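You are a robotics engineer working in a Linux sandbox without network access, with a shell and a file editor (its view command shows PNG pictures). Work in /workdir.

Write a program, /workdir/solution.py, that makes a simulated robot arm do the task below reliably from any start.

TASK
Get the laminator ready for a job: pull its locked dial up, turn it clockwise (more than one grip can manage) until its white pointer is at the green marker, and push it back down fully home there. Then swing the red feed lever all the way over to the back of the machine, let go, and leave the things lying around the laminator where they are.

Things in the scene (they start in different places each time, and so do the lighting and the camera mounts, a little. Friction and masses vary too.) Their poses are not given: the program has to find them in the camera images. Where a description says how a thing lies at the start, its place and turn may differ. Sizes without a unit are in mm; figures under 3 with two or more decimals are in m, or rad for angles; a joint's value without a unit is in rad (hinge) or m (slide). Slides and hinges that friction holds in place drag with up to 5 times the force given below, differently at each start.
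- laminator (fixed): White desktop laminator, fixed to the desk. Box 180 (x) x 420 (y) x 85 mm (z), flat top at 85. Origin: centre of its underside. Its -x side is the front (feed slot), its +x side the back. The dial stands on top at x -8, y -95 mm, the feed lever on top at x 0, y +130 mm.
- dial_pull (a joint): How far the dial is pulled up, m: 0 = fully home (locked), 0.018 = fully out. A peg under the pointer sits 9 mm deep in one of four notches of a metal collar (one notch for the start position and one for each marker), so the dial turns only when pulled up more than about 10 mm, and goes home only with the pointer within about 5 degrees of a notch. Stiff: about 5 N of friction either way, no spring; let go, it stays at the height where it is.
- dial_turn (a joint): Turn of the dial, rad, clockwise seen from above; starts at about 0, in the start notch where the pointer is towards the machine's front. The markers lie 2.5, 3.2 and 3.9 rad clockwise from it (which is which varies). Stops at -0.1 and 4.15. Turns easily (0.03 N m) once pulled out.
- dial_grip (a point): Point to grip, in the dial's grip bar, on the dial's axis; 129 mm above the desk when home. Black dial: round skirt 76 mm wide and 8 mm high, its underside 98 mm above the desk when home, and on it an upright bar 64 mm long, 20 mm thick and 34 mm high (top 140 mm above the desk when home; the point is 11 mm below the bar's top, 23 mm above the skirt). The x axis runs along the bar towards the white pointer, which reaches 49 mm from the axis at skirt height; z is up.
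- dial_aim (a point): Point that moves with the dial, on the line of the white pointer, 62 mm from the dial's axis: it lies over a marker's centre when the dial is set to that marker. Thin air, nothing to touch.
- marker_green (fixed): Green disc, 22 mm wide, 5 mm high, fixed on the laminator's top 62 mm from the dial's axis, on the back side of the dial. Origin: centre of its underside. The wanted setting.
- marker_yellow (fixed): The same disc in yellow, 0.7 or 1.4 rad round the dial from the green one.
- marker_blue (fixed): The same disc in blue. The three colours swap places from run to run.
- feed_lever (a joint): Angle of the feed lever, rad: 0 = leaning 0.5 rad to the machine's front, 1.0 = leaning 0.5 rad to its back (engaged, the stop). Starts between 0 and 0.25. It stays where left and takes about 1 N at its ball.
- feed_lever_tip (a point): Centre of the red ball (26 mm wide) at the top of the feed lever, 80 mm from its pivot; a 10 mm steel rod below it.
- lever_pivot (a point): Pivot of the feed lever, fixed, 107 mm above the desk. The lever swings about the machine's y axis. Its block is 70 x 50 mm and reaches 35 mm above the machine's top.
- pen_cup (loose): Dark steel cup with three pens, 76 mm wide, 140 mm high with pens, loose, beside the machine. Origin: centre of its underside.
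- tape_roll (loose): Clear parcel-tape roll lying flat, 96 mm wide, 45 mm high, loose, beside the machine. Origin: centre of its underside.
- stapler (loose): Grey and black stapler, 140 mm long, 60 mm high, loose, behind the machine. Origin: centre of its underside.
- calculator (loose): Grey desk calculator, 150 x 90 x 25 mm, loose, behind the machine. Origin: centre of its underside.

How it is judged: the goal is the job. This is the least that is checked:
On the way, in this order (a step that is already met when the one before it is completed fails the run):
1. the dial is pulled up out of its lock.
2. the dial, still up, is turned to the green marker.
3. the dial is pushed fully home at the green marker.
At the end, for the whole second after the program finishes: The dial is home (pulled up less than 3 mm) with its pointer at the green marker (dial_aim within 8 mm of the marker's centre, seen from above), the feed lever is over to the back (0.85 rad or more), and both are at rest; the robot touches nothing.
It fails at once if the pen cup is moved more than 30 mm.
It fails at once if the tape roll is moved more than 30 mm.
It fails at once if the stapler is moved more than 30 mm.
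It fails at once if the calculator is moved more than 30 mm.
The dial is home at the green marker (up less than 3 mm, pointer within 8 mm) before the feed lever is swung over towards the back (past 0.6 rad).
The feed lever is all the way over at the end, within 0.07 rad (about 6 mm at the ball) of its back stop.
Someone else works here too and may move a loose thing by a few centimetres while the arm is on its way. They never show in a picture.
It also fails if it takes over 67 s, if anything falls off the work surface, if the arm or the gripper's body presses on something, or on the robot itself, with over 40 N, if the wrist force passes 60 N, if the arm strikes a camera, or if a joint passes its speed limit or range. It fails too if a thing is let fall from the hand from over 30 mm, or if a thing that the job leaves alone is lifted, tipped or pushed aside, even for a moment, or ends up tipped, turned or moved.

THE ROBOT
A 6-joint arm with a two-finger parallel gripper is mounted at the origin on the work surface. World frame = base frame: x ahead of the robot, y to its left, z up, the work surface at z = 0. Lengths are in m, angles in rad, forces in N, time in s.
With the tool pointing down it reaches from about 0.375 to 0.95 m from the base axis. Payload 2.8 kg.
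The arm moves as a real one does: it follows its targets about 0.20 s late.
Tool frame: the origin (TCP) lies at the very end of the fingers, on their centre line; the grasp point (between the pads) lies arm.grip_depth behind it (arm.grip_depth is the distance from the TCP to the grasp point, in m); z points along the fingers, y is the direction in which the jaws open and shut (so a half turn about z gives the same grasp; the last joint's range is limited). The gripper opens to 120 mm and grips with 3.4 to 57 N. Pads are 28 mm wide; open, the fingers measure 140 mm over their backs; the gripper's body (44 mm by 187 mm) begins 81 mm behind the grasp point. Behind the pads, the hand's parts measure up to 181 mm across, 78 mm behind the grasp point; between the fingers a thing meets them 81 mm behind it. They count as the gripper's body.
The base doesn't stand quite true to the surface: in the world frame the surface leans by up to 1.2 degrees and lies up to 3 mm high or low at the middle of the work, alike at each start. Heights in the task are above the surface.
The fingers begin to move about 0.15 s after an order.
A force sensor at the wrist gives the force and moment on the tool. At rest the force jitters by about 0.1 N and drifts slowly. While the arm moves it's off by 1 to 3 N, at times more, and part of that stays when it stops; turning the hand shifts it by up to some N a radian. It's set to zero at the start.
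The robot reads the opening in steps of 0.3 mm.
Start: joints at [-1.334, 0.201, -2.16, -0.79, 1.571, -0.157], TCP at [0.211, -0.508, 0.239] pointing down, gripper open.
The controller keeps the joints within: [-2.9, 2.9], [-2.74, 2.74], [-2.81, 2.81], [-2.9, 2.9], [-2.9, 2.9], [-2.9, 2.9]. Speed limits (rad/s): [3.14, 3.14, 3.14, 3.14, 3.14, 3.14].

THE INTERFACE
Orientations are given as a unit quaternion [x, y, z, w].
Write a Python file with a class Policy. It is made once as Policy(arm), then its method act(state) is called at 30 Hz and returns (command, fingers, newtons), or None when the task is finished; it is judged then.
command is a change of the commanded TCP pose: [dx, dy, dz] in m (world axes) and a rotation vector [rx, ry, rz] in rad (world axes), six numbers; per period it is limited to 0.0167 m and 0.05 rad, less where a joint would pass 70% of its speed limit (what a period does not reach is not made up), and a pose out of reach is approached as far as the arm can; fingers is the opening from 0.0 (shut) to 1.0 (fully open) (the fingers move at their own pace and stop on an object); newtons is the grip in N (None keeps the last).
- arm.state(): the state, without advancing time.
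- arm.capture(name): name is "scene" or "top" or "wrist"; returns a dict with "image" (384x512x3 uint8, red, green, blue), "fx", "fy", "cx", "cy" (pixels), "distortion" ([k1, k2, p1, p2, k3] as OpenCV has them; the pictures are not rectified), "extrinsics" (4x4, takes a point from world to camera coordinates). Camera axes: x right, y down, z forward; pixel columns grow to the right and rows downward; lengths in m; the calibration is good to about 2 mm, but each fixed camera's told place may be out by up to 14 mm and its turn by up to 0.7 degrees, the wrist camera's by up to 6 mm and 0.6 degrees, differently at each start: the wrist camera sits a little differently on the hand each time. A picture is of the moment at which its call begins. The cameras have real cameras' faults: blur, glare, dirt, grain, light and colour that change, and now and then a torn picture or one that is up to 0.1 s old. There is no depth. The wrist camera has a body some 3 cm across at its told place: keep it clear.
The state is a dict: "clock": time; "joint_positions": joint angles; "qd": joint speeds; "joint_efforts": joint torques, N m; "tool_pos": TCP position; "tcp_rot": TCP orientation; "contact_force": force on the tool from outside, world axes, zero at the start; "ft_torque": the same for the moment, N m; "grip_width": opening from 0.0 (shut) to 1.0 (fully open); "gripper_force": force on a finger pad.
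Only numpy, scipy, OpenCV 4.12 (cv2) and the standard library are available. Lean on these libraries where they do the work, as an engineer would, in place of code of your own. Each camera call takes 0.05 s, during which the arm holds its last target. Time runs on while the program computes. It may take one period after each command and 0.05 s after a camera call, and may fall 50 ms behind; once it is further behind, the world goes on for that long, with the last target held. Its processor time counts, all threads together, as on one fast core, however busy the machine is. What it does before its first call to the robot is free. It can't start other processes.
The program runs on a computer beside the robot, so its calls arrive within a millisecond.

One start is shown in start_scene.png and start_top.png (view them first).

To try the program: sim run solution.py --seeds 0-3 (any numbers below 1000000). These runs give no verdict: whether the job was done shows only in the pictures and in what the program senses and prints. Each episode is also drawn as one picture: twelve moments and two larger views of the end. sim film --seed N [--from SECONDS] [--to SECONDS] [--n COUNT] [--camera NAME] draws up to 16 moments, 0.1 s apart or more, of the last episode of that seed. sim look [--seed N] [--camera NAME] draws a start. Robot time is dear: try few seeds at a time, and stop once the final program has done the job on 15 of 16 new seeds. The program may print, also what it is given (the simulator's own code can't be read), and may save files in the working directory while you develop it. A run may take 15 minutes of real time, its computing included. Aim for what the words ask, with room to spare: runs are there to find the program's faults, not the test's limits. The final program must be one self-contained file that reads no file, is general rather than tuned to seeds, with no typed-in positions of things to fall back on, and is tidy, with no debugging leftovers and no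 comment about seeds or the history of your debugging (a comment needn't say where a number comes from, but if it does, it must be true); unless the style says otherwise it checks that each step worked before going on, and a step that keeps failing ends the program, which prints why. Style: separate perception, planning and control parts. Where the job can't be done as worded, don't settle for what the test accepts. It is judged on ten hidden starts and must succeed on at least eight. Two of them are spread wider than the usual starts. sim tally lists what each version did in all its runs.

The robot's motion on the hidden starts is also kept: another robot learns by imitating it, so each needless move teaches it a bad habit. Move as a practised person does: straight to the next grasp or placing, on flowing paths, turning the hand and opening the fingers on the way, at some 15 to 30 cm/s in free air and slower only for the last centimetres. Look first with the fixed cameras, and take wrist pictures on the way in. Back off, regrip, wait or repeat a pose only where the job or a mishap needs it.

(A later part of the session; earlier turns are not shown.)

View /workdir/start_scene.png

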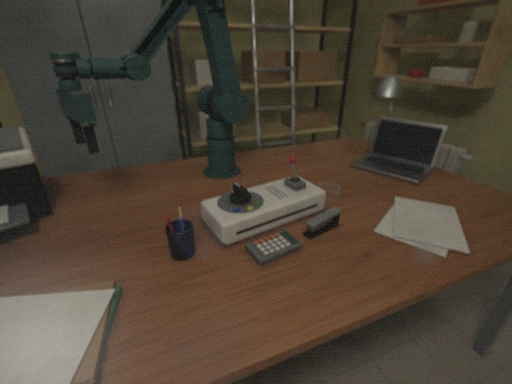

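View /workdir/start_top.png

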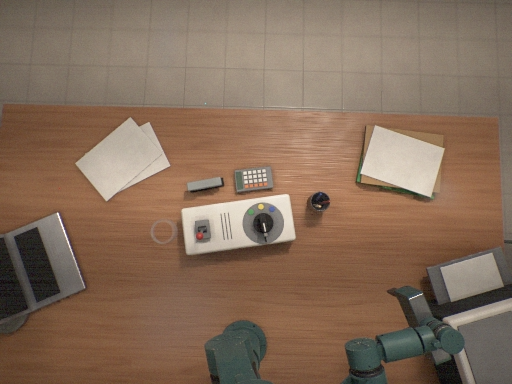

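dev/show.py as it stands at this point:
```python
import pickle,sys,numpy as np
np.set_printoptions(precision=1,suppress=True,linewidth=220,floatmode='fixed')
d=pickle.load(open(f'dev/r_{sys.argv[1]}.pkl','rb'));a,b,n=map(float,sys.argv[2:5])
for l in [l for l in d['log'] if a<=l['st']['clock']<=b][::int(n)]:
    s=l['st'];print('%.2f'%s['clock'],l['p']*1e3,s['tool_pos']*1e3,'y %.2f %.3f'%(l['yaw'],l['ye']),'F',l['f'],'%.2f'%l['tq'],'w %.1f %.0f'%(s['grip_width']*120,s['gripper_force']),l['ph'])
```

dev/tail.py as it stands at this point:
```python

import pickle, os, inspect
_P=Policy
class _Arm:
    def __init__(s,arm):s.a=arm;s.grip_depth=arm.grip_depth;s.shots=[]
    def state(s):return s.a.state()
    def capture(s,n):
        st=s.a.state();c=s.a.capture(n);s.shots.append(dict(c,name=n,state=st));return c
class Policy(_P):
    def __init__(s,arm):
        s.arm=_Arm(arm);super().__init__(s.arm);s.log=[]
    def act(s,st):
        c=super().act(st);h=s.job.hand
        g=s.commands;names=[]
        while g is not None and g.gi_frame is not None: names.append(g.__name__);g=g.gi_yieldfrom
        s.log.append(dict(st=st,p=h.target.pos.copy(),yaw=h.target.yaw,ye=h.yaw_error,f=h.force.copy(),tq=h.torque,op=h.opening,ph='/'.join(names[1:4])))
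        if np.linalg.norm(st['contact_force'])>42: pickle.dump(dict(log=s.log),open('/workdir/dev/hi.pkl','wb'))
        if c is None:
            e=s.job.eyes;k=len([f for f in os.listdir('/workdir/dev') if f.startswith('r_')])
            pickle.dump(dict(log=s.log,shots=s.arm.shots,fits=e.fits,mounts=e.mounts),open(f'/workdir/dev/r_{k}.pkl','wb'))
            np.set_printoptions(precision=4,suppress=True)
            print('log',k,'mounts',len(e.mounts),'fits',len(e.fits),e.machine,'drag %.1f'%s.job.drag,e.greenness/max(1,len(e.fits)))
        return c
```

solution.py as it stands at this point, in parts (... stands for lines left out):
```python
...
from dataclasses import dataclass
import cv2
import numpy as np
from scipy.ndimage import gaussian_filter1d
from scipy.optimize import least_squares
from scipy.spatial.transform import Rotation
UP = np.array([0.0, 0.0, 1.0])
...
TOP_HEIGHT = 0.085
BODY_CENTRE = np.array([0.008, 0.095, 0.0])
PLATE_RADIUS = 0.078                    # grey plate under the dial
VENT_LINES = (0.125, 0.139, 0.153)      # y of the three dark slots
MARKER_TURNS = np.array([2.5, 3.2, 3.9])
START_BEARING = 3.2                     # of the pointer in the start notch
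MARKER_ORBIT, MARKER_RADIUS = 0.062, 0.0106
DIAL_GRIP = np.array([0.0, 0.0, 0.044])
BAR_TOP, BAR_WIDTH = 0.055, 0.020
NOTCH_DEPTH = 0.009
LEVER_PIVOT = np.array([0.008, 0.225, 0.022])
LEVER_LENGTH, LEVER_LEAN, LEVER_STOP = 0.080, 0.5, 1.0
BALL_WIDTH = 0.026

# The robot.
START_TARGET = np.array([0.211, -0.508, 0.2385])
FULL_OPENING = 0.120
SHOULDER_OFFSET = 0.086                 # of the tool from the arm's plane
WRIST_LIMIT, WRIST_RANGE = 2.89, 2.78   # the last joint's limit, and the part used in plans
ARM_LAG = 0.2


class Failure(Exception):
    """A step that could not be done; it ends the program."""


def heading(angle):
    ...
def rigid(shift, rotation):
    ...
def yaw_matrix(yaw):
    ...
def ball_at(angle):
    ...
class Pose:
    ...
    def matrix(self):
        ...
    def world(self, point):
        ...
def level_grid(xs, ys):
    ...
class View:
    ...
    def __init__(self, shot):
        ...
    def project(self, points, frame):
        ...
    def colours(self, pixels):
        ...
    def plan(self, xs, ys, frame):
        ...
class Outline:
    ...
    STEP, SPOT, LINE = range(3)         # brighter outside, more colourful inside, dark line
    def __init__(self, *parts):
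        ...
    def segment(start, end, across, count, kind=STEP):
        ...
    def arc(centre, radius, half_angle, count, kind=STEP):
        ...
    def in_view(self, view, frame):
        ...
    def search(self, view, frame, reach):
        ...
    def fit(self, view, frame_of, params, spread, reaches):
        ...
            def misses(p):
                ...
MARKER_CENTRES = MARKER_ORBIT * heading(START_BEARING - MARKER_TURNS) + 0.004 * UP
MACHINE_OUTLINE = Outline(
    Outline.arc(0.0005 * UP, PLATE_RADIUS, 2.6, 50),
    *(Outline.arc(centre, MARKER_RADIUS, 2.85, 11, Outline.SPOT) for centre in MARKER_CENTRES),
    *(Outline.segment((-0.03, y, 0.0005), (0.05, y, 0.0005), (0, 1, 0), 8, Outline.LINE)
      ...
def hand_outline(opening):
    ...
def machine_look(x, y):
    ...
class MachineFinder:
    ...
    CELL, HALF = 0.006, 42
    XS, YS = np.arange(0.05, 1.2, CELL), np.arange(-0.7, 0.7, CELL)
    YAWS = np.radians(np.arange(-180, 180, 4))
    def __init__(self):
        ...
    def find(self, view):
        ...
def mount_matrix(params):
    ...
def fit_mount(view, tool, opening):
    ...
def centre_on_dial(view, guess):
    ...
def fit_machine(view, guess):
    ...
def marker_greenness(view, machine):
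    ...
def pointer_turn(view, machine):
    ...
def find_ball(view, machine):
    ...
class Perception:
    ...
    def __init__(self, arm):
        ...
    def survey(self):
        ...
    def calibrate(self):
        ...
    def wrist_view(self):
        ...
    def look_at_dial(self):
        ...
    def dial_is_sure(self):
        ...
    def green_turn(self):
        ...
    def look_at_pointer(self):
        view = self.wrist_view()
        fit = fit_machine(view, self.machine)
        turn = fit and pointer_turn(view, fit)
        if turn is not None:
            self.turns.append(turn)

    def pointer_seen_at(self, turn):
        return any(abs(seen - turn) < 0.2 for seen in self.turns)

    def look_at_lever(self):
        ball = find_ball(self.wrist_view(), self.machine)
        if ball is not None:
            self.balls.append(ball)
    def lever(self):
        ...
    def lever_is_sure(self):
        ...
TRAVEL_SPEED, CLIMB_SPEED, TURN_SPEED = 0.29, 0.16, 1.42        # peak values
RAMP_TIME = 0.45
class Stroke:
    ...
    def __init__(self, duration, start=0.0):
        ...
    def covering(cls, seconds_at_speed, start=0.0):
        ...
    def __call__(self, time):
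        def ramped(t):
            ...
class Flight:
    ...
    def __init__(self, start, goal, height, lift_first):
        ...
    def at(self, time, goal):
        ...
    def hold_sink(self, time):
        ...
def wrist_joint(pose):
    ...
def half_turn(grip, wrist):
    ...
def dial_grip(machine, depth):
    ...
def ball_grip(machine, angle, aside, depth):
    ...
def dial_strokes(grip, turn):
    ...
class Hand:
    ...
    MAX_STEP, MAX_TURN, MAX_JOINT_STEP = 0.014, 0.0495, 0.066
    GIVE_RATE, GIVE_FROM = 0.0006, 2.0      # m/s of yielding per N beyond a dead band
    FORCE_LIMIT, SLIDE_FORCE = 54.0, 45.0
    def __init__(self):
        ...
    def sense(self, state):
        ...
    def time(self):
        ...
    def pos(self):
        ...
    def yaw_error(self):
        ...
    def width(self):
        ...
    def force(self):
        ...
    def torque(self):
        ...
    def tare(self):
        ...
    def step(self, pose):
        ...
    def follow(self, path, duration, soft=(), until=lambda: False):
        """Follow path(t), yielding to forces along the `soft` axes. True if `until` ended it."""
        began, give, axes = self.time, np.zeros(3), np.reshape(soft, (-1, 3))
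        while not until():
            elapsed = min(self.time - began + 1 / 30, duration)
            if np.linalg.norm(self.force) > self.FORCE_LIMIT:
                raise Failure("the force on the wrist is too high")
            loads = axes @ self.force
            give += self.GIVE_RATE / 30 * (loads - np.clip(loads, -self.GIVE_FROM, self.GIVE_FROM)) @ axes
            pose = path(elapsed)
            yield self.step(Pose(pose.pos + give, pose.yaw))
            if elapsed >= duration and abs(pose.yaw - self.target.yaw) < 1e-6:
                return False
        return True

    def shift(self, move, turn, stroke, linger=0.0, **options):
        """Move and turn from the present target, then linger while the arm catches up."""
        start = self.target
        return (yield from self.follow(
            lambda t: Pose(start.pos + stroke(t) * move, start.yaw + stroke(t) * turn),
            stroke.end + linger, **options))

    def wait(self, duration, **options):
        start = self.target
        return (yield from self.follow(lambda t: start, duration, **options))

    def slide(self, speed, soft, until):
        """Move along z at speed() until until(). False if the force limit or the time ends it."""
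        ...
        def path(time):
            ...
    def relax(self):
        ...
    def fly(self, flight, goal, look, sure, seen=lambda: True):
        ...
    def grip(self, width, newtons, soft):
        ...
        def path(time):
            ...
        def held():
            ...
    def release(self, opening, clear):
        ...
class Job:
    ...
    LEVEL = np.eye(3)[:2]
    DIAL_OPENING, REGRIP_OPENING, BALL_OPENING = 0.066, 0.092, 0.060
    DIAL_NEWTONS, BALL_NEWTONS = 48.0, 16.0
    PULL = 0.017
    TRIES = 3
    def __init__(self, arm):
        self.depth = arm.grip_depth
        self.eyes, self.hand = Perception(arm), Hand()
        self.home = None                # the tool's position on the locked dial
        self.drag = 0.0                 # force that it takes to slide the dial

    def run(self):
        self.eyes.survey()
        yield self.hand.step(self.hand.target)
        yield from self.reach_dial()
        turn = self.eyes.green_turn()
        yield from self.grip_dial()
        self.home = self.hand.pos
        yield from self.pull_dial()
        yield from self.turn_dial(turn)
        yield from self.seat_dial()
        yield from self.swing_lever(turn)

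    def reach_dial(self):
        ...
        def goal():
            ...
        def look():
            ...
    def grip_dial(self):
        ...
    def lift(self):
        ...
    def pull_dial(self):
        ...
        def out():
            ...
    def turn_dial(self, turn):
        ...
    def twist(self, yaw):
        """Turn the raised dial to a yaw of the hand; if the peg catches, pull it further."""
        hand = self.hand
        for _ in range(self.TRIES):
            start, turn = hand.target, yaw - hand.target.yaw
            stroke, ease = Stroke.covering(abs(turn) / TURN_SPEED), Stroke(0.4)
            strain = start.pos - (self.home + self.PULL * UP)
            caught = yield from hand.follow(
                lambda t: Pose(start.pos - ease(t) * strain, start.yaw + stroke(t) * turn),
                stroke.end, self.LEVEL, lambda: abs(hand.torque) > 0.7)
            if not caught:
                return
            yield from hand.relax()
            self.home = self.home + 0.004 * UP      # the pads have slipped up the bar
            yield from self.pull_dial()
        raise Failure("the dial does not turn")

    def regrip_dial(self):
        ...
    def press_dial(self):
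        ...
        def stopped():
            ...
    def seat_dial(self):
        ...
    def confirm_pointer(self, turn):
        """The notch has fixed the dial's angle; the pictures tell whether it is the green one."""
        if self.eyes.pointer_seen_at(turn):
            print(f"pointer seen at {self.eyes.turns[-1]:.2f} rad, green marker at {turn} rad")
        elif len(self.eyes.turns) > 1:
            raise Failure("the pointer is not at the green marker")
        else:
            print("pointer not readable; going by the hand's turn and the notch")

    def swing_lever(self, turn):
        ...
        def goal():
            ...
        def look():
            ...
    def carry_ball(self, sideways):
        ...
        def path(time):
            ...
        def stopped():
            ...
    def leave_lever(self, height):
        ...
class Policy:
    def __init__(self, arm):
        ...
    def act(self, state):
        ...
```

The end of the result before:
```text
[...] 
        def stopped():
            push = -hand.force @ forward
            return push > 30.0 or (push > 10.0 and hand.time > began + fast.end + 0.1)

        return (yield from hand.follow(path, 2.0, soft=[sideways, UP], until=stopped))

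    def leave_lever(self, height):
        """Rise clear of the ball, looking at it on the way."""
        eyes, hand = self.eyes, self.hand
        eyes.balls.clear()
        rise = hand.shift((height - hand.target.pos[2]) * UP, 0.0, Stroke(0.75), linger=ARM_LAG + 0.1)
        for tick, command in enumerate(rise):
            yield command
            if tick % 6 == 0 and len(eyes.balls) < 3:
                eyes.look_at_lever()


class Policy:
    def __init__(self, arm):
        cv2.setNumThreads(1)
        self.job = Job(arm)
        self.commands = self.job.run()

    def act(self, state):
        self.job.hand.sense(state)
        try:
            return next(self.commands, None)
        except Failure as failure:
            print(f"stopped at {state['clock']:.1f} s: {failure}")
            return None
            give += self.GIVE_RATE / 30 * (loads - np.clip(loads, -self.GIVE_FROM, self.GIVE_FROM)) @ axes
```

```bash
cd /workdir; python3 dev/show.py 12 3.8 4.7 2; python3 dev/show.py 12 13 15.6 4; python3 - <<'E'
import sys,pickle,numpy as np
sys.path.insert(0,'.');from solution import *
for k in range(1,13):
    d=pickle.load(open(f'dev/r_{k}.pkl','rb'));M=mount_matrix(np.median(d['mounts'],0));b=np.median(d['fits'][-3:],0);m=Pose(b[:3],b[3]);o=[]
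    for s in d['shots'][-7:]:
        v=View(s);v.extrinsics=M@v.extrinsics;r=find_ball(v,m);o.append('   --    ' if r is None else '%.2f/%+.1f'%(r[0],r[1]*1e3))
    print(k,*o)
s=open('solution.py').read()
a='''        elif len(self.eyes.turns) > 1:
'''
assert a in s
s=s.replace(a,'''        elif any(self.eyes.pointer_sightings(notch) > 1 for notch in (0.0, *MARKER_TURNS)):
''').replace('''    def pointer_seen_at(self, turn):
        return any(''','''    def pointer_sightings(self, turn):
        return sum(''').replace("pointer_seen_at","pointer_sightings")
s=s.replace('''            give += self.GIVE_RATE / 30 * (loads - np.clip(loads, -self.GIVE_FROM, self.GIVE_FROM)) @ axes
''','''            beyond = loads - np.clip(loads, -self.GIVE_FROM, self.GIVE_FROM)
            give += self.GIVE_RATE * PERIOD * beyond @ axes
''').replace("+ 1 / 30","+ PERIOD").replace("1.0) / 30","1.0) * PERIOD").replace("ARM_LAG = 0.2","PERIOD, ARM_LAG = 1 / 30, 0.2")
open('solution.py','w').write(s)
t=open('dev/tail.py').read()
open('dev/fa.py','w').write(s.replace("yield from self.turn_dial(turn)","yield from self.turn_dial(turn - 0.14)")+t)
open('dev/fb.py','w').write(s.replace("self.home = self.hand.pos\n","self.home = self.hand.pos - 0.009 * UP\n")+t)
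E
sim run dev/fa.py --seeds 4; sim run dev/fb.py --seeds 4
```

```text
3.80 [648.1  14.4 110.1] [649.4  14.0 121.1] y 0.48 -0.000 F [-1.4  0.9 -1.1] 0.03 w 66.0 0 reach_dial/fly
3.87 [648.1  14.4 110.1] [649.2  13.9 116.3] y 0.48 -0.000 F [0.0 0.0 0.0] 0.00 w 66.0 0 grip_dial/grip/follow
3.93 [648.1  14.4 110.1] [649.0  14.1 113.4] y 0.48 -0.000 F [ 0.5  0.3 -0.1] -0.01 w 66.0 0 grip_dial/grip/follow
4.00 [648.1  14.4 110.1] [649.0  14.0 112.1] y 0.48 -0.000 F [0.2 0.1 0.4] -0.01 w 66.0 0 grip_dial/grip/follow
4.07 [648.1  14.4 110.1] [649.0  14.1 111.6] y 0.48 -0.000 F [0.4 0.2 0.4] -0.01 w 65.2 0 grip_dial/grip/follow
4.13 [648.1  14.4 110.1] [648.9  14.0 111.3] y 0.48 -0.000 F [0.3 0.4 0.3] 0.00 w 59.7 0 grip_dial/grip/follow
4.20 [648.1  14.4 110.1] [648.8  14.1 111.0] y 0.48 -0.000 F [0.4 0.4 0.3] -0.00 w 46.5 0 grip_dial/grip/follow
4.27 [648.1  14.4 110.1] [648.6  14.3 110.8] y 0.48 -0.000 F [ 0.1  0.0 -0.2] -0.02 w 28.7 0 grip_dial/grip/follow
4.33 [648.1  14.4 110.3] [648.6  14.5 110.7] y 0.48 0.000 F [ 0.1 -0.5  0.1] -0.00 w 19.8 48 pull_dial/slide/follow
4.40 [648.1  14.4 111.2] [648.6  14.5 110.7] y 0.48 0.000 F [-0.2 -0.4  1.0] -0.00 w 19.8 48 pull_dial/slide/follow
4.47 [648.1  14.4 112.8] [648.6  14.5 110.7] y 0.48 0.000 F [-0.1 -0.4  1.0] -0.03 w 19.8 48 pull_dial/slide/follow
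4.53 [648.1  14.4 114.4] [648.6  14.5 110.7] y 0.48 0.000 F [ 0.0 -0.5  1.0] -0.05 w 19.8 48 pull_dial/slide/follow
4.60 [648.1  14.4 116.1] [648.6  14.5 110.7] y 0.48 0.000 F [-0.0 -0.3  1.1] -0.01 w 19.8 48 pull_dial/slide/follow
4.67 [648.1  14.4 117.8] [648.6  14.5 110.7] y 0.48 0.000 F [-0.1 -0.3  1.0] -0.02 w 19.8 48 pull_dial/slide/follow
13.00 [652.5  14.5 122.9] [648.7  14.2 125.9] y -0.28 0.005 F [-15.7  -1.0   2.0] -0.05 w 19.8 48 seat_dial/press_dial/slide
13.13 [651.1  14.5 120.2] [648.7  14.2 125.2] y -0.28 0.002 F [-19.8  -1.4  10.9] -0.04 w 19.8 48 seat_dial/press_dial/slide
13.27 [649.7  14.5 117.5] [648.8  14.2 123.3] y -0.28 0.002 F [-20.5  -1.5  10.7] -0.07 w 19.8 48 seat_dial/press_dial/slide
13.40 [648.0  14.5 114.9] [648.8  14.2 121.5] y -0.28 0.002 F [-22.8  -1.3  10.5] -0.07 w 19.8 48 seat_dial/press_dial/slide
13.53 [646.5  14.5 112.2] [648.7  14.2 120.0] y -0.28 0.002 F [-19.2  -1.2  10.7] -0.06 w 19.8 48 seat_dial/press_dial/slide
13.67 [645.3  14.5 109.5] [648.6  14.2 118.5] y -0.28 0.002 F [-16.2  -1.8  10.8] -0.05 w 19.8 48 seat_dial/press_dial/slide
13.80 [644.3  14.5 106.9] [648.6  14.2 116.9] y -0.28 0.002 F [-13.5  -2.1  11.3] -0.07 w 19.8 48 seat_dial/press_dial/slide
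13.93 [643.5  14.5 104.9] [648.5  14.1 115.2] y -0.28 0.002 F [-10.9  -2.3  11.2] -0.04 w 19.8 48 seat_dial/press_dial/slide
14.07 [642.9  14.4 103.5] [648.5  14.1 113.5] y -0.28 0.002 F [-9.5 -2.4 10.7] -0.05 w 19.8 48 seat_dial/press_dial/slide
14.20 [642.4  14.4 102.5] [648.4  14.1 112.3] y -0.28 0.002 F [-7.7 -2.6 10.9] -0.05 w 19.8 48 seat_dial/press_dial/slide
14.33 [642.0  14.3 101.6] [648.4  14.1 111.5] y -0.28 0.002 F [-6.9 -2.8 10.7] -0.04 w 19.8 48 seat_dial/press_dial/slide
14.47 [641.7  14.2 100.7] [648.4  14.1 110.9] y -0.28 0.001 F [-5.6 -2.9 10.6] -0.03 w 19.8 48 seat_dial/press_dial/slide
14.60 [641.4  14.2  99.7] [648.4  14.1 110.2] y -0.28 0.001 F [-4.8 -2.6 11.0] -0.04 w 19.8 48 seat_dial/press_dial/slide
14.73 [641.2  14.2  98.8] [648.4  14.1 109.6] y -0.28 0.001 F [-6.5 -2.2 13.7] -0.04 w 19.8 48 seat_dial/press_dial/slide
14.87 [647.0  14.1 107.4] [648.4  14.1 109.5] y -0.28 0.000 F [-10.5  -2.0  19.0] -0.04 w 19.8 48 seat_dial/press_dial/relax
15.00 [648.4  14.1 109.5] [648.4  14.1 109.5] y -0.28 0.000 F [-11.4  -2.0  22.0] -0.06 w 19.8 48 seat_dial/press_dial/relax
15.13 [648.4  14.1 109.5] [648.5  14.1 109.5] y -0.28 0.000 F [-10.7  -2.4  14.3] -0.06 w 19.8 48 seat_dial/release/wait
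15.27 [648.4  14.1 109.5] [648.5  14.1 109.6] y -0.28 -0.000 F [-9.3 -2.2 10.5] -0.05 w 19.8 48 seat_dial/release/wait
15.40 [648.4  14.1 110.2] [649.1  15.3 109.5] y -0.28 0.000 F [-1.3 -0.2  0.8] 0.01 w 41.9 0 swing_lever/fly
15.53 [648.4  14.1 116.8] [648.4  15.4 108.8] y -0.28 0.000 F [-0.8  0.2  0.1] -0.00 w 58.9 0 swing_lever/fly
1 0.16/+0.8 0.15/+0.8 0.15/+0.8 0.18/+1.3 0.98/+1.2 0.98/+1.3 0.95/+1.1
2    --        --     0.20/-0.4 0.20/-0.8 0.96/-0.4 0.96/-0.3 0.96/-0.3
3    --     0.03/+0.7 0.04/+0.4 0.04/-0.2 0.98/-0.3 0.98/+0.1 0.98/+0.0
4    --        --     0.03/-0.6 0.04/-0.8 0.97/-0.2 0.97/+0.1 0.97/+0.4
5 0.12/+1.3    --     0.10/+0.9 0.11/+1.7 0.96/+0.9 0.96/+1.2 0.96/+1.2
6    --     0.18/-0.4 0.17/-0.5 0.17/-0.2 0.94/+0.1 0.95/+0.2 0.91/+0.1
7    --     0.10/+0.3 0.11/+0.1 0.10/+0.1 0.97/+0.6 0.97/+0.2 0.94/-0.1
8    --        --     0.06/-0.2 0.05/-0.8 0.97/-0.1 0.97/-0.1 0.97/-0.1
9    --     0.23/+0.4 0.24/+1.8 0.22/-0.1 0.98/+0.2 0.98/+0.3 0.97/+0.0
10    --        --     0.13/+2.1 0.14/+1.1 0.97/+0.6 0.97/+0.9 0.99/+1.2
11    --     0.17/-0.9 0.16/-1.5 0.17/-0.8 0.96/-0.5 0.95/-0.6 0.96/-0.3
12    --     0.24/+0.1 0.23/+0.6 0.22/+0.7 0.98/+0.6 0.98/+0.9 0.97/+1.0
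seed 4: ran (19.2 s)
  peaks (forces smoothed over 0.04 s; joint_speed as a share of its limit): {'wrist_N': 41.31, 'joint_speed': 0.45}
  printed:
    dial home, -0.2 mm from its first height
    pointer seen at 2.42 rad, green marker at 2.5 rad
    lever over: stop felt, seen at 0.96 rad
    log 13 mounts 3 fits 6 Pose(pos=array([ 0.55  , -0.055 ,  0.0778]), yaw=np.float64(-0.29237792813217495)) drag 12.6 [ 0.2355 -0.0983 -0.3355]
seed 4 drawn, picture: /workdir/pics/film_20_4.png
1 run
seed 4: ran (9.17 s)
  peaks (forces smoothed over 0.04 s; joint_speed as a share of its limit): {'wrist_N': 54.33, 'joint_speed': 0.46}
  printed:
    stopped at 7.9 s: the force on the wrist is too high
    log 14 mounts 3 fits 6 Pose(pos=array([ 0.55  , -0.055 ,  0.0778]), yaw=np.float64(-0.29237792813217495)) drag 13.0 [ 0.2355 -0.0983 -0.3355]
seed 4 drawn, picture: /workdir/pics/film_21_4.png
1 run
```

```bash
cd /workdir; python3 dev/show.py 14 4.2 9 3; python3 dev/show.py 13 7.3 12 4
```

```text
4.20 [549.9 -55.0 116.9] [550.4 -55.7 111.0] y -0.23 -0.001 F [-2.4 -1.2  3.2] -0.06 w 19.8 48 pull_dial/slide/follow
4.30 [550.2 -55.1 119.3] [550.2 -55.6 111.2] y -0.23 -0.001 F [ 11.1  -4.6 -13.8] -0.01 w 19.8 48 pull_dial/slide/follow
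4.40 [550.7 -55.2 121.1] [550.1 -55.6 113.6] y -0.23 -0.001 F [ 11.1  -4.4 -12.9] -0.02 w 19.8 48 pull_dial/slide/follow
4.50 [551.3 -55.4 122.3] [550.1 -55.6 115.8] y -0.23 -0.001 F [ 12.5  -4.6 -13.1] -0.01 w 19.8 48 pull_dial/slide/follow
4.60 [552.0 -55.6 122.8] [550.1 -55.5 117.5] y -0.23 -0.001 F [ 13.6  -4.8 -13.0] -0.02 w 19.8 48 turn_dial/twist/follow
4.70 [552.5 -55.8 122.1] [550.0 -55.5 118.6] y -0.25 0.012 F [ 14.9  -5.3 -12.7] -0.01 w 19.8 48 turn_dial/twist/follow
4.80 [552.5 -56.0 120.3] [550.1 -55.6 118.8] y -0.30 0.062 F [ 12.2  -4.9 -11.1] 0.07 w 19.8 48 turn_dial/twist/follow
4.90 [552.6 -56.2 119.1] [550.1 -55.6 118.7] y -0.40 0.143 F [ 11.0  -4.2 -10.8] 0.13 w 19.8 48 turn_dial/twist/follow
5.00 [553.1 -56.3 119.0] [550.1 -55.6 118.8] y -0.53 0.227 F [ 10.3  -4.1 -10.6] 0.13 w 19.8 48 turn_dial/twist/follow
5.10 [553.5 -56.4 119.0] [550.2 -55.8 118.9] y -0.67 0.282 F [ 6.0 -3.4 -3.7] 0.35 w 19.8 48 turn_dial/twist/follow
5.20 [553.4 -56.5 119.0] [550.3 -56.0 119.6] y -0.81 0.306 F [-3.9 -2.7  8.8] 0.24 w 19.8 48 turn_dial/twist/follow
5.30 [553.2 -56.5 119.0] [550.2 -56.2 119.6] y -0.96 0.316 F [-6.7 -2.3 12.1] 0.25 w 19.8 48 turn_dial/twist/follow
5.40 [552.8 -56.6 119.0] [550.1 -56.3 119.6] y -1.10 0.319 F [-8.2 -3.0 13.2] 0.25 w 19.8 48 turn_dial/twist/follow
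5.50 [552.4 -56.7 119.0] [550.0 -56.5 119.6] y -1.24 0.321 F [-10.4  -3.6  15.4] 0.27 w 19.8 48 turn_dial/twist/follow
5.60 [551.8 -56.8 119.0] [549.9 -56.6 119.6] y -1.38 0.322 F [-12.1  -3.6  16.9] 0.28 w 19.8 48 turn_dial/twist/follow
5.70 [551.1 -56.9 119.0] [549.7 -56.8 119.6] y -1.52 0.322 F [-15.0  -4.2  20.5] 0.28 w 19.8 48 turn_dial/twist/follow
5.80 [550.2 -57.0 119.0] [549.5 -56.9 119.5] y -1.67 0.323 F [-18.4  -3.5  23.5] 0.31 w 19.8 48 turn_dial/twist/follow
5.90 [549.1 -57.1 119.0] [549.3 -57.0 119.5] y -1.81 0.323 F [-21.6  -3.7  24.4] 0.28 w 19.8 48 turn_dial/twist/follow
6.00 [547.9 -57.2 119.0] [549.0 -57.0 119.5] y -1.95 0.324 F [-21.6  -4.0  26.3] 0.33 w 19.8 48 turn_dial/twist/follow
6.10 [546.8 -57.3 119.0] [548.8 -56.9 119.6] y -2.09 0.324 F [-19.4  -4.0  25.6] 0.30 w 19.8 48 turn_dial/twist/follow
6.20 [545.9 -57.5 119.0] [548.4 -56.8 119.6] y -2.23 0.325 F [-16.6  -3.6  25.4] 0.32 w 19.8 48 turn_dial/twist/follow
6.30 [545.1 -57.6 119.0] [548.2 -56.7 119.6] y -2.38 0.326 F [-14.9  -5.1  23.8] 0.30 w 19.8 48 turn_dial/twist/follow
6.40 [544.5 -57.8 119.0] [547.9 -56.5 119.6] y -2.52 0.324 F [-8.3 -5.3 17.9] 0.26 w 19.8 48 turn_dial/twist/follow
6.50 [544.3 -58.0 119.0] [547.6 -56.4 119.7] y -2.63 0.299 F [-4.1 -4.4 12.3] 0.26 w 19.8 48 turn_dial/twist/follow
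6.60 [544.3 -58.1 119.0] [547.4 -56.2 119.7] y -2.70 0.236 F [-0.7 -3.4  9.8] 0.19 w 19.8 48 turn_dial/twist/follow
6.70 [544.3 -58.1 119.0] [547.4 -56.1 119.6] y -2.73 0.149 F [ 2.0 -2.5  7.9] 0.09 w 19.8 48 turn_dial/twist/follow
6.80 [544.3 -58.1 119.0] [547.3 -56.0 119.6] y -2.73 0.075 F [ 1.0 -1.0  9.0] 0.08 w 19.8 48 turn_dial/twist/follow
6.90 [544.3 -58.1 118.1] [547.3 -55.9 119.6] y -2.73 0.035 F [ 1.6 -1.2  9.6] 0.08 w 19.8 48 seat_dial/press_dial/slide
7.00 [544.3 -58.1 116.1] [547.3 -55.9 119.6] y -2.73 0.018 F [ 1.2 -1.5  9.1] 0.08 w 19.8 48 seat_dial/press_dial/slide
7.10 [544.3 -58.1 114.1] [547.3 -55.9 119.6] y -2.73 0.011 F [ 1.0 -1.4  7.6] 0.10 w 19.8 48 seat_dial/press_dial/slide
7.20 [544.3 -58.1 112.1] [547.3 -55.9 119.6] y -2.73 0.009 F [ 0.3 -1.1  6.3] 0.09 w 19.8 48 seat_dial/press_dial/slide
7.30 [544.2 -58.1 110.1] [547.3 -55.9 118.6] y -2.73 0.008 F [-2.7 -0.2 11.5] 0.06 w 19.8 48 seat_dial/press_dial/slide
7.40 [544.1 -58.1 108.1] [547.3 -55.9 116.8] y -2.73 0.008 F [-3.4 -0.1 11.3] 0.09 w 19.8 48 seat_dial/press_dial/slide
7.50 [544.0 -58.1 106.1] [547.3 -55.9 114.8] y -2.73 0.008 F [-3.7 -0.2 11.2] 0.09 w 19.8 48 seat_dial/press_dial/slide
7.60 [544.0 -58.1 104.1] [547.3 -56.0 112.9] y -2.73 0.008 F [-3.2 -0.1 11.3] 0.09 w 19.8 48 seat_dial/press_dial/slide
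7.70 [543.9 -58.1 102.1] [547.3 -56.0 110.9] y -2.73 0.008 F [-2.9 -0.3 11.2] 0.08 w 19.8 48 seat_dial/press_dial/slide
7.80 [546.8 -56.4 108.8] [547.5 -56.0 110.5] y -2.73 0.002 F [-20.2   3.8  36.8] 0.03 w 19.8 48 seat_dial/press_dial/relax
7.30 [546.7 -56.9 127.1] [547.7 -56.0 127.4] y -2.59 0.032 F [-4.8 -2.0 10.2] 0.06 w 19.8 48 seat_dial/press_dial/slide
7.43 [546.6 -56.9 124.5] [547.6 -55.9 127.4] y -2.59 0.013 F [-3.9 -2.1  7.9] 0.08 w 19.8 48 seat_dial/press_dial/slide
7.57 [546.5 -56.9 121.8] [547.6 -55.9 127.4] y -2.59 0.007 F [-2.6 -2.5  4.0] 0.08 w 19.8 48 seat_dial/press_dial/slide
7.70 [546.1 -56.9 119.1] [547.7 -55.9 126.4] y -2.59 0.006 F [-7.3 -1.3 11.1] 0.08 w 19.8 48 seat_dial/press_dial/slide
7.83 [545.7 -56.9 116.5] [547.7 -55.9 124.0] y -2.59 0.006 F [-6.6 -1.5 11.0] 0.07 w 19.8 48 seat_dial/press_dial/slide
7.97 [545.3 -56.9 113.8] [547.6 -55.9 121.6] y -2.59 0.006 F [-6.3 -1.4 11.2] 0.05 w 19.8 48 seat_dial/press_dial/slide
8.10 [545.0 -56.9 111.1] [547.6 -56.0 119.2] y -2.59 0.006 F [-6.9 -2.0 12.7] 0.03 w 19.8 48 seat_dial/press_dial/slide
8.23 [547.2 -56.3 116.7] [547.8 -56.1 118.2] y -2.59 0.000 F [-20.5   0.6  32.4] -0.35 w 19.8 48 seat_dial/press_dial/relax
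8.37 [547.8 -56.1 118.4] [547.9 -56.3 117.5] y -2.59 -0.005 F [-17.0   0.3  28.3] -0.97 w 19.8 48 seat_dial/press_dial/relax
8.50 [547.8 -56.1 118.6] [547.7 -56.2 117.6] y -2.59 -0.005 F [-4.4 -3.5 13.4] -0.83 w 19.8 48 seat_dial/pull_dial/slide
8.63 [547.7 -56.3 121.1] [547.7 -56.2 117.8] y -2.59 -0.005 F [-1.4 -4.3  9.0] -0.78 w 19.8 48 seat_dial/pull_dial/slide
8.77 [547.8 -56.5 124.4] [547.5 -56.1 118.4] y -2.59 -0.004 F [ 5.8 -4.9 -0.5] -0.51 w 19.8 48 seat_dial/pull_dial/slide
8.90 [548.6 -56.8 127.7] [547.4 -55.9 119.9] y -2.59 -0.002 F [ 15.4  -6.5 -12.9] -0.08 w 19.8 48 seat_dial/pull_dial/slide
9.03 [549.6 -57.2 130.3] [547.4 -55.9 122.6] y -2.59 -0.002 F [ 13.9  -6.3 -12.9] -0.09 w 19.8 48 seat_dial/pull_dial/slide
9.17 [550.5 -57.5 131.8] [547.5 -55.9 124.9] y -2.59 -0.001 F [ 11.7  -5.8 -12.2] -0.07 w 19.8 48 seat_dial/pull_dial/slide
9.30 [551.2 -57.8 132.9] [547.5 -55.9 126.4] y -2.59 -0.001 F [ 10.1  -5.5 -12.8] -0.08 w 19.8 48 seat_dial/pull_dial/slide
9.43 [551.6 -57.6 131.9] [547.5 -55.9 127.2] y -2.60 0.006 F [  8.3  -4.8 -12.8] -0.10 w 19.8 48 seat_dial/twist/follow
9.57 [551.5 -56.6 128.9] [547.6 -55.9 127.3] y -2.63 0.038 F [  6.3  -4.8 -11.2] -0.10 w 19.8 48 seat_dial/twist/follow
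9.70 [551.7 -56.3 128.0] [547.6 -55.9 127.3] y -2.66 0.056 F [  6.0  -4.6 -11.1] 0.09 w 19.8 48 seat_dial/twist/follow
9.83 [551.8 -56.5 128.0] [547.6 -55.9 127.2] y -2.67 0.034 F [-0.7 -2.9 -0.5] 0.10 w 19.8 48 seat_dial/twist/follow
9.97 [551.5 -56.5 127.1] [547.7 -55.9 127.2] y -2.67 0.013 F [-7.6 -1.5  7.9] 0.08 w 19.8 48 seat_dial/press_dial/slide
10.10 [550.9 -56.5 124.5] [547.8 -55.9 127.0] y -2.67 0.005 F [-11.2  -0.1  11.0] 0.09 w 19.8 48 seat_dial/press_dial/slide
10.23 [550.1 -56.5 121.8] [547.8 -55.9 125.5] y -2.67 0.003 F [-12.7   0.5  11.2] 0.07 w 19.8 48 seat_dial/press_dial/slide
10.37 [549.1 -56.5 119.1] [547.8 -55.9 123.4] y -2.67 0.003 F [-15.0   0.4  11.1] 0.07 w 19.8 48 seat_dial/press_dial/slide
10.50 [548.0 -56.5 116.5] [547.8 -55.9 121.1] y -2.67 0.003 F [-15.4   0.3  11.3] 0.07 w 19.8 48 seat_dial/press_dial/slide
10.63 [547.0 -56.5 113.8] [547.8 -55.9 119.2] y -2.67 0.003 F [-13.3  -0.2  10.9] 0.06 w 19.8 48 seat_dial/press_dial/slide
10.77 [546.2 -56.5 111.2] [547.7 -55.9 117.3] y -2.67 0.003 F [-11.4  -0.7  11.0] 0.08 w 19.8 48 seat_dial/press_dial/slide
10.90 [545.5 -56.5 109.1] [547.7 -56.0 115.4] y -2.67 0.002 F [-11.0  -0.3  12.9] -0.07 w 19.8 48 seat_dial/press_dial/slide
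11.03 [544.9 -56.5 107.8] [547.7 -56.0 113.6] y -2.67 0.002 F [-9.3 -0.9 13.5] -0.22 w 19.8 48 seat_dial/press_dial/slide
11.17 [544.4 -56.5 106.9] [547.7 -56.0 112.3] y -2.67 0.001 F [-8.4 -1.3 13.6] -0.23 w 19.8 48 seat_dial/press_dial/slide
11.30 [543.9 -56.5 106.0] [547.7 -56.0 111.5] y -2.67 0.001 F [-7.7 -1.4 13.6] -0.24 w 19.8 48 seat_dial/press_dial/slide
11.43 [543.5 -56.5 105.0] [547.7 -56.0 110.9] y -2.67 0.001 F [-6.7 -1.5 13.7] -0.25 w 19.8 48 seat_dial/press_dial/slide
11.57 [547.7 -56.0 110.8] [547.7 -56.0 110.8] y -2.67 0.000 F [-11.4  -0.5  22.1] -0.22 w 19.8 48 seat_dial/press_dial/relax
11.70 [547.7 -56.0 110.8] [547.7 -56.0 110.8] y -2.67 0.000 F [-11.5  -0.3  23.0] -0.22 w 19.8 48 seat_dial/press_dial/relax
11.83 [547.7 -56.0 110.8] [547.7 -56.0 110.8] y -2.67 -0.000 F [-9.9 -0.9 22.2] -0.23 w 19.8 48 seat_dial/release/wait
11.97 [547.7 -56.0 110.8] [547.6 -55.5 110.5] y -2.67 0.001 F [-0.5 -1.0  5.8] -0.05 w 20.8 2 seat_dial/release/wait
```

```bash
cd /workdir; python3 - <<'E'
s=open('solution.py').read()
def rep(a,b):
    global s
    assert s.count(a)==1,a
    s=s.replace(a,b)
rep('''        self.depth = arm.grip_depth
        self.eyes, self.hand = Perception(arm), Hand()
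''','''        self.eyes, self.hand = Perception(arm), Hand()
        self.depth = arm.grip_depth
''')
rep("def wait(self, duration, **options):","def wait(self, duration, until):")
rep("self.follow(lambda t: start, duration, **options)","self.follow(lambda t: start, duration, until=until)")
rep("def shift(self, move, turn, stroke, linger=0.0, **options):","def shift(self, move, turn, stroke, linger=0.0):")
rep('''        return (yield from self.follow(
            lambda t: Pose(start.pos + stroke(t) * move, start.yaw + stroke(t) * turn),
            stroke.end + linger, **options))''','''        yield from self.follow(
            lambda t: Pose(start.pos + stroke(t) * move, start.yaw + stroke(t) * turn),
            stroke.end + linger)''')
rep("        yield self.hand.step(self.hand.target)\n","        yield self.hand.step(self.hand.target)      # the first path starts from a fresh clock\n")
rep("# the pads have slipped up the bar","# allow for the pads having slipped up the bar")
open('solution.py','w').write(s)
E
python3 -m pyflakes solution.py 2>&1|head; sim run solution.py --seeds 5000-5007 | grep -v "printed"
```

```text
seed 5000: ran (16.15 s)
  peaks (forces smoothed over 0.04 s; joint_speed as a share of its limit): {'wrist_N': 27.91, 'joint_speed': 0.45}
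    dial home, -0.2 mm from its first height
    pointer seen at 2.48 rad, green marker at 2.5 rad
    lever over: stop felt, seen at 0.97 rad
seed 5001: ran (20.35 s)
  peaks (forces smoothed over 0.04 s; joint_speed as a share of its limit): {'wrist_N': 33.96, 'joint_speed': 0.45}
    dial home, +0.7 mm from its first height
    pointer seen at 3.92 rad, green marker at 3.9 rad
    lever over: stop felt, seen at 0.97 rad
seed 5002: ran (16.68 s)
  peaks (forces smoothed over 0.04 s; joint_speed as a share of its limit): {'wrist_N': 30.9, 'joint_speed': 0.45}
    dial home, -0.2 mm from its first height
    pointer seen at 2.49 rad, green marker at 2.5 rad
    lever over: stop felt, seen at 0.98 rad
seed 5003: ran (16.45 s)
  peaks (forces smoothed over 0.04 s; joint_speed as a share of its limit): {'wrist_N': 28.42, 'joint_speed': 0.45}
    dial home, -0.2 mm from its first height
    pointer seen at 2.49 rad, green marker at 2.5 rad
    lever over: stop felt, seen at 0.97 rad
seed 5004: ran (19.85 s)
  peaks (forces smoothed over 0.04 s; joint_speed as a share of its limit): {'wrist_N': 23.85, 'joint_speed': 0.45}
    dial home, -1.3 mm from its first height
    pointer seen at 3.20 rad, green marker at 3.2 rad
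    lever over: stop felt, seen at 0.97 rad
seed 5005: ran (19.87 s)
  peaks (forces smoothed over 0.04 s; joint_speed as a share of its limit): {'wrist_N': 28.79, 'joint_speed': 0.45}
    dial home, +0.6 mm from its first height
    pointer seen at 3.18 rad, green marker at 3.2 rad
    lever over: stop felt, seen at 0.97 rad
seed 5006: ran (17.03 s)
  peaks (forces smoothed over 0.04 s; joint_speed as a share of its limit): {'wrist_N': 27.73, 'joint_speed': 0.45}
    dial home, -0.3 mm from its first height
    pointer seen at 3.24 rad, green marker at 3.2 rad
    lever over: stop felt, seen at 0.97 rad
seed 5007: ran (20.75 s)
  peaks (forces smoothed over 0.04 s; joint_speed as a share of its limit): {'wrist_N': 25.42, 'joint_speed': 0.45}
    dial home, -0.3 mm from its first height
    pointer seen at 3.89 rad, green marker at 3.9 rad
    lever over: stop felt, seen at 1.00 rad
seed 5000 drawn, picture: /workdir/pics/film_29_5000.png
seed 5001 drawn, picture: /workdir/pics/film_29_5001.png
seed 5002 drawn, picture: /workdir/pics/film_29_5002.png
seed 5003 drawn, picture: /workdir/pics/film_29_5003.png
seed 5004 drawn, picture: /workdir/pics/film_29_5004.png
seed 5005 drawn, picture: /workdir/pics/film_29_5005.png
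seed 5006 drawn, picture: /workdir/pics/film_29_5006.png
seed 5007 drawn, picture: /workdir/pics/film_29_5007.png
8 run
```

```bash
cd /workdir; sim run solution.py --seeds 5008-5015 | grep -v "printed\|drawn"; sim tally | tail -4; python3 - <<'E'
import cv2,glob,numpy as np
o=[]
for s in range(5000,5016):
    im=cv2.imread(sorted(glob.glob(f'pics/film_*_{s}.png'))[-1]);w=cv2.resize(im[675:,:600],(333,250));t=cv2.resize(im[780:1000,760:1020],(295,250),interpolation=cv2.INTER_CUBIC)
    o.append(cv2.putText(np.hstack([w,t]),str(s),(5,240),0,.7,(0,255,255),2))
o+= [o[0]*0]*2
cv2.imwrite('dev/a.png',np.vstack([np.hstack(o[i:i+3]) for i in range(0,18,3)]))
E
```

View /workdir/dev/a.png

```text
seed 5008: ran (17.8 s)
  peaks (forces smoothed over 0.04 s; joint_speed as a share of its limit): {'wrist_N': 24.41, 'joint_speed': 0.45}
    dial home, -0.2 mm from its first height
    pointer seen at 3.22 rad, green marker at 3.2 rad
    lever over: stop felt, seen at 0.98 rad
seed 5009: ran (20.35 s)
  peaks (forces smoothed over 0.04 s; joint_speed as a share of its limit): {'wrist_N': 25.81, 'joint_speed': 0.45}
    dial home, +0.7 mm from its first height
    pointer seen at 3.89 rad, green marker at 3.9 rad
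    lever over: stop felt, seen at 0.97 rad
seed 5010: ran (20.33 s)
  peaks (forces smoothed over 0.04 s; joint_speed as a share of its limit): {'wrist_N': 26.82, 'joint_speed': 0.45}
    dial home, -1.1 mm from its first height
    pointer seen at 3.18 rad, green marker at 3.2 rad
    lever over: stop felt, seen at 0.97 rad
seed 5011: ran (20.75 s)
  peaks (forces smoothed over 0.04 s; joint_speed as a share of its limit): {'wrist_N': 37.48, 'joint_speed': 0.45}
    dial home, -0.4 mm from its first height
    pointer seen at 3.92 rad, green marker at 3.9 rad
    lever over: stop felt, seen at 0.97 rad
seed 5012: ran (20.25 s)
  peaks (forces smoothed over 0.04 s; joint_speed as a share of its limit): {'wrist_N': 24.71, 'joint_speed': 0.45}
    dial home, +0.5 mm from its first height
    pointer seen at 3.91 rad, green marker at 3.9 rad
    lever over: stop felt, seen at 0.97 rad
seed 5013: ran (17.1 s)
  peaks (forces smoothed over 0.04 s; joint_speed as a share of its limit): {'wrist_N': 26.02, 'joint_speed': 0.45}
    dial home, -0.2 mm from its first height
    pointer seen at 2.49 rad, green marker at 2.5 rad
    lever over: stop felt, seen at 0.99 rad
seed 5014: ran (16.45 s)
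  peaks (forces smoothed over 0.04 s; joint_speed as a share of its limit): {'wrist_N': 26.35, 'joint_speed': 0.45}
    dial home, -0.2 mm from its first height
    pointer seen at 2.46 rad, green marker at 2.5 rad
    lever over: stop felt, seen at 0.97 rad
seed 5015: ran (19.98 s)
  peaks (forces smoothed over 0.04 s; joint_speed as a share of its limit): {'wrist_N': 29.88, 'joint_speed': 0.45}
    dial home, -0.3 mm from its first height
    pointer seen at 3.90 rad, green marker at 3.9 rad
    lever over: stop felt, seen at 0.97 rad
8 run
version 8, dev/logged.py: 4 runs, on seeds 120,124,135,144; peak wrist force 33 N, highest fall 0 mm, largest shift of a thing to be left alone 0 mm
version 9, dev/fa.py: 1 runs, on seeds 4; peak wrist force 41 N, highest fall 0 mm, largest shift of a thing to be left alone 0 mm
version 10, dev/fb.py: 1 runs, on seeds 4; peak wrist force 54 N, highest fall 0 mm, largest shift of a thing to be left alone 0 mm
version 11, solution.py as it stands: 16 runs, on seeds 5000-5015; peak wrist force 38 N, highest fall 0 mm, largest shift of a thing to be left alone 0 mm
```

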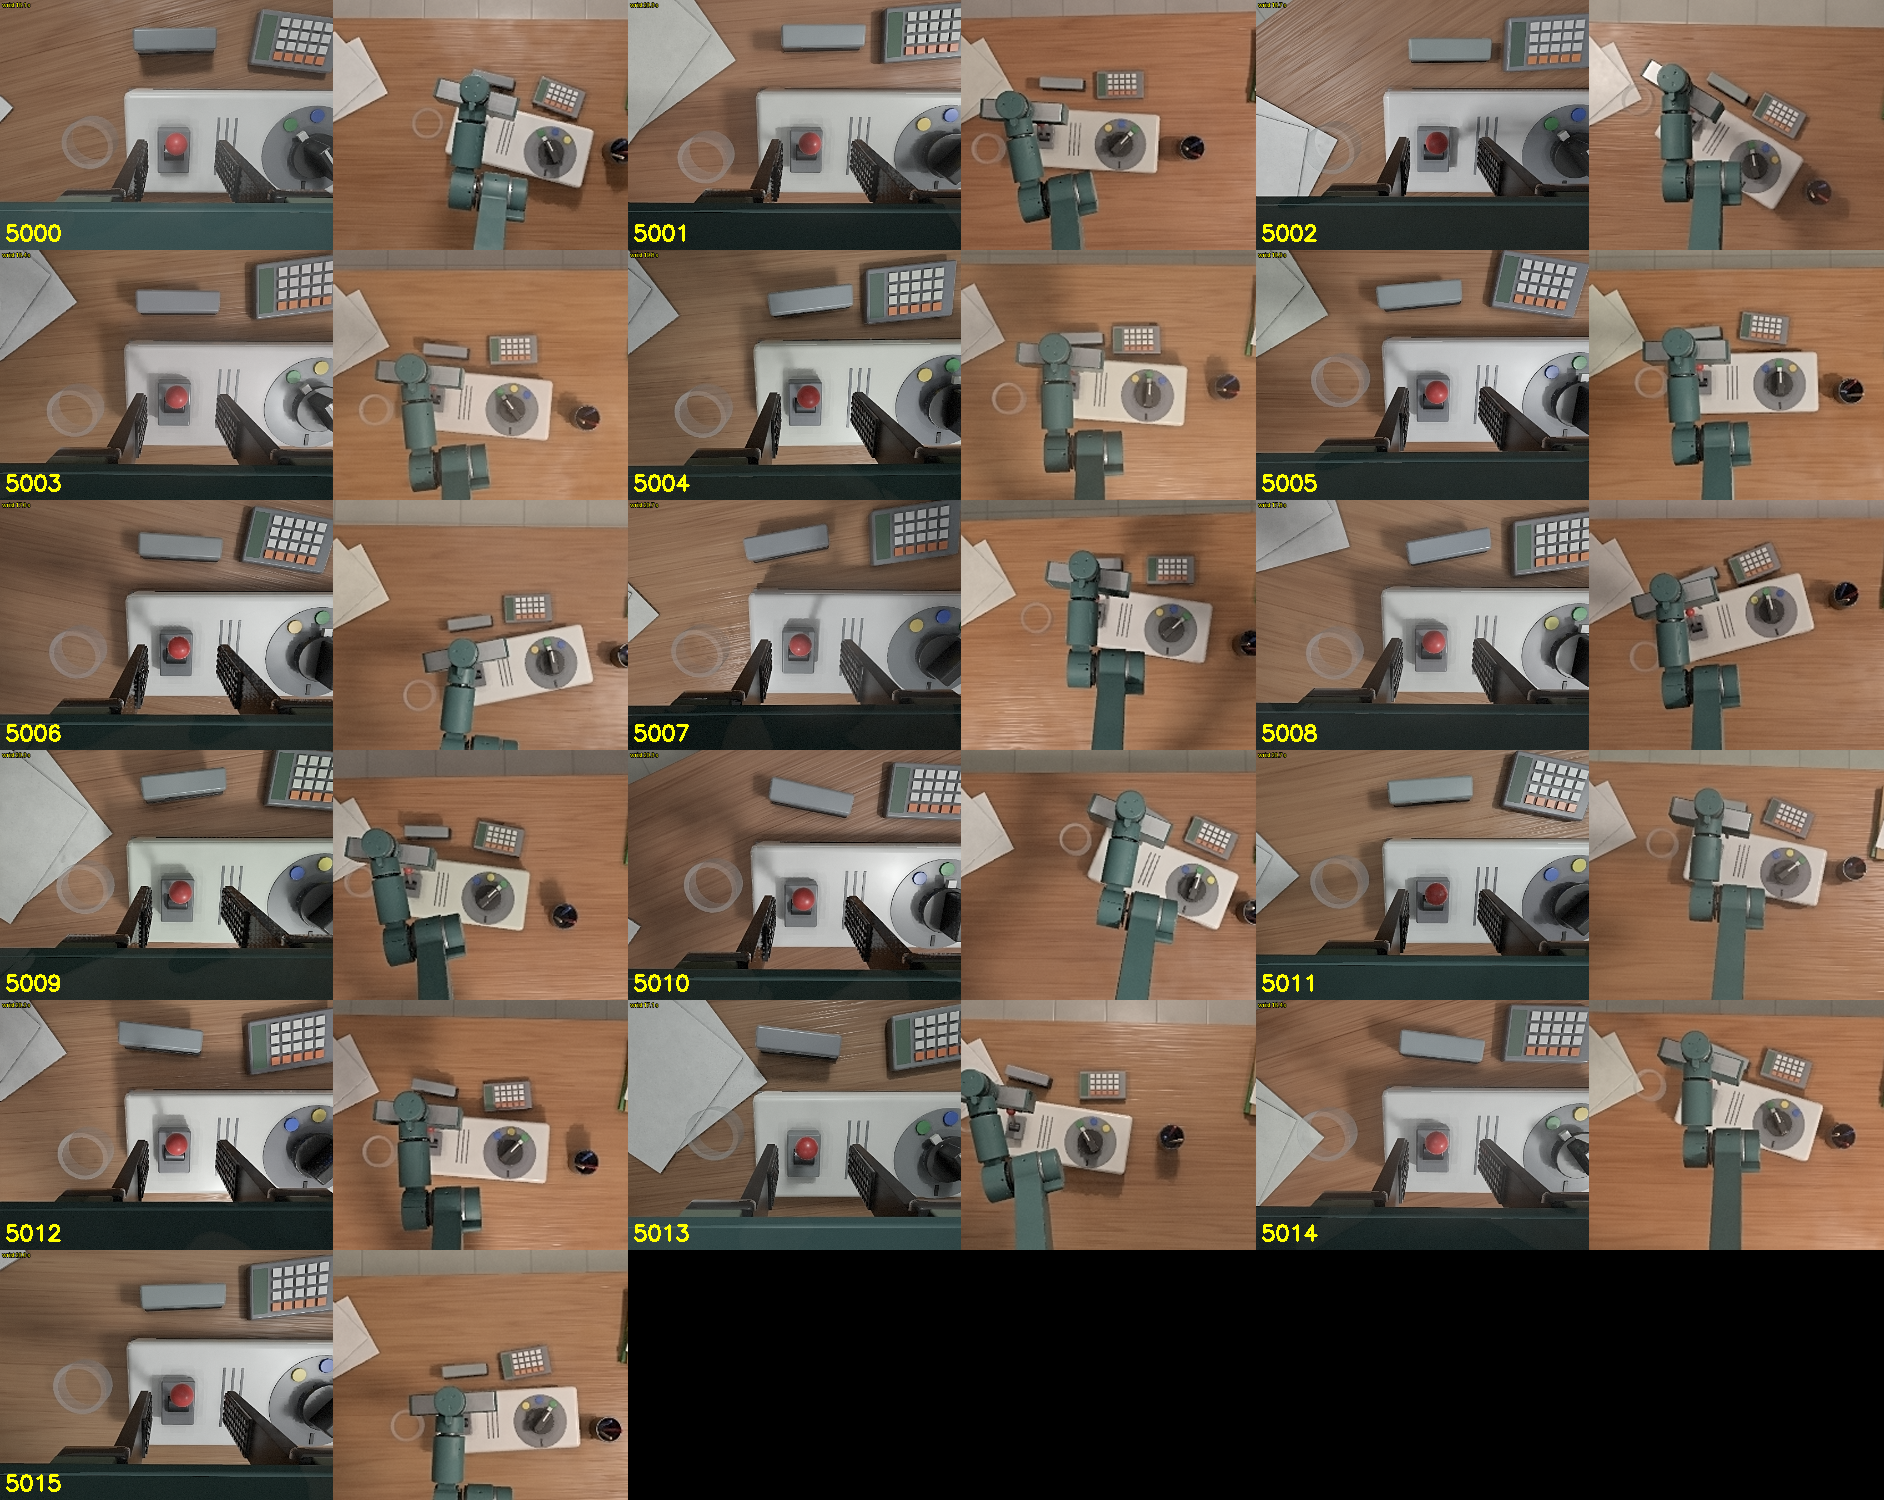

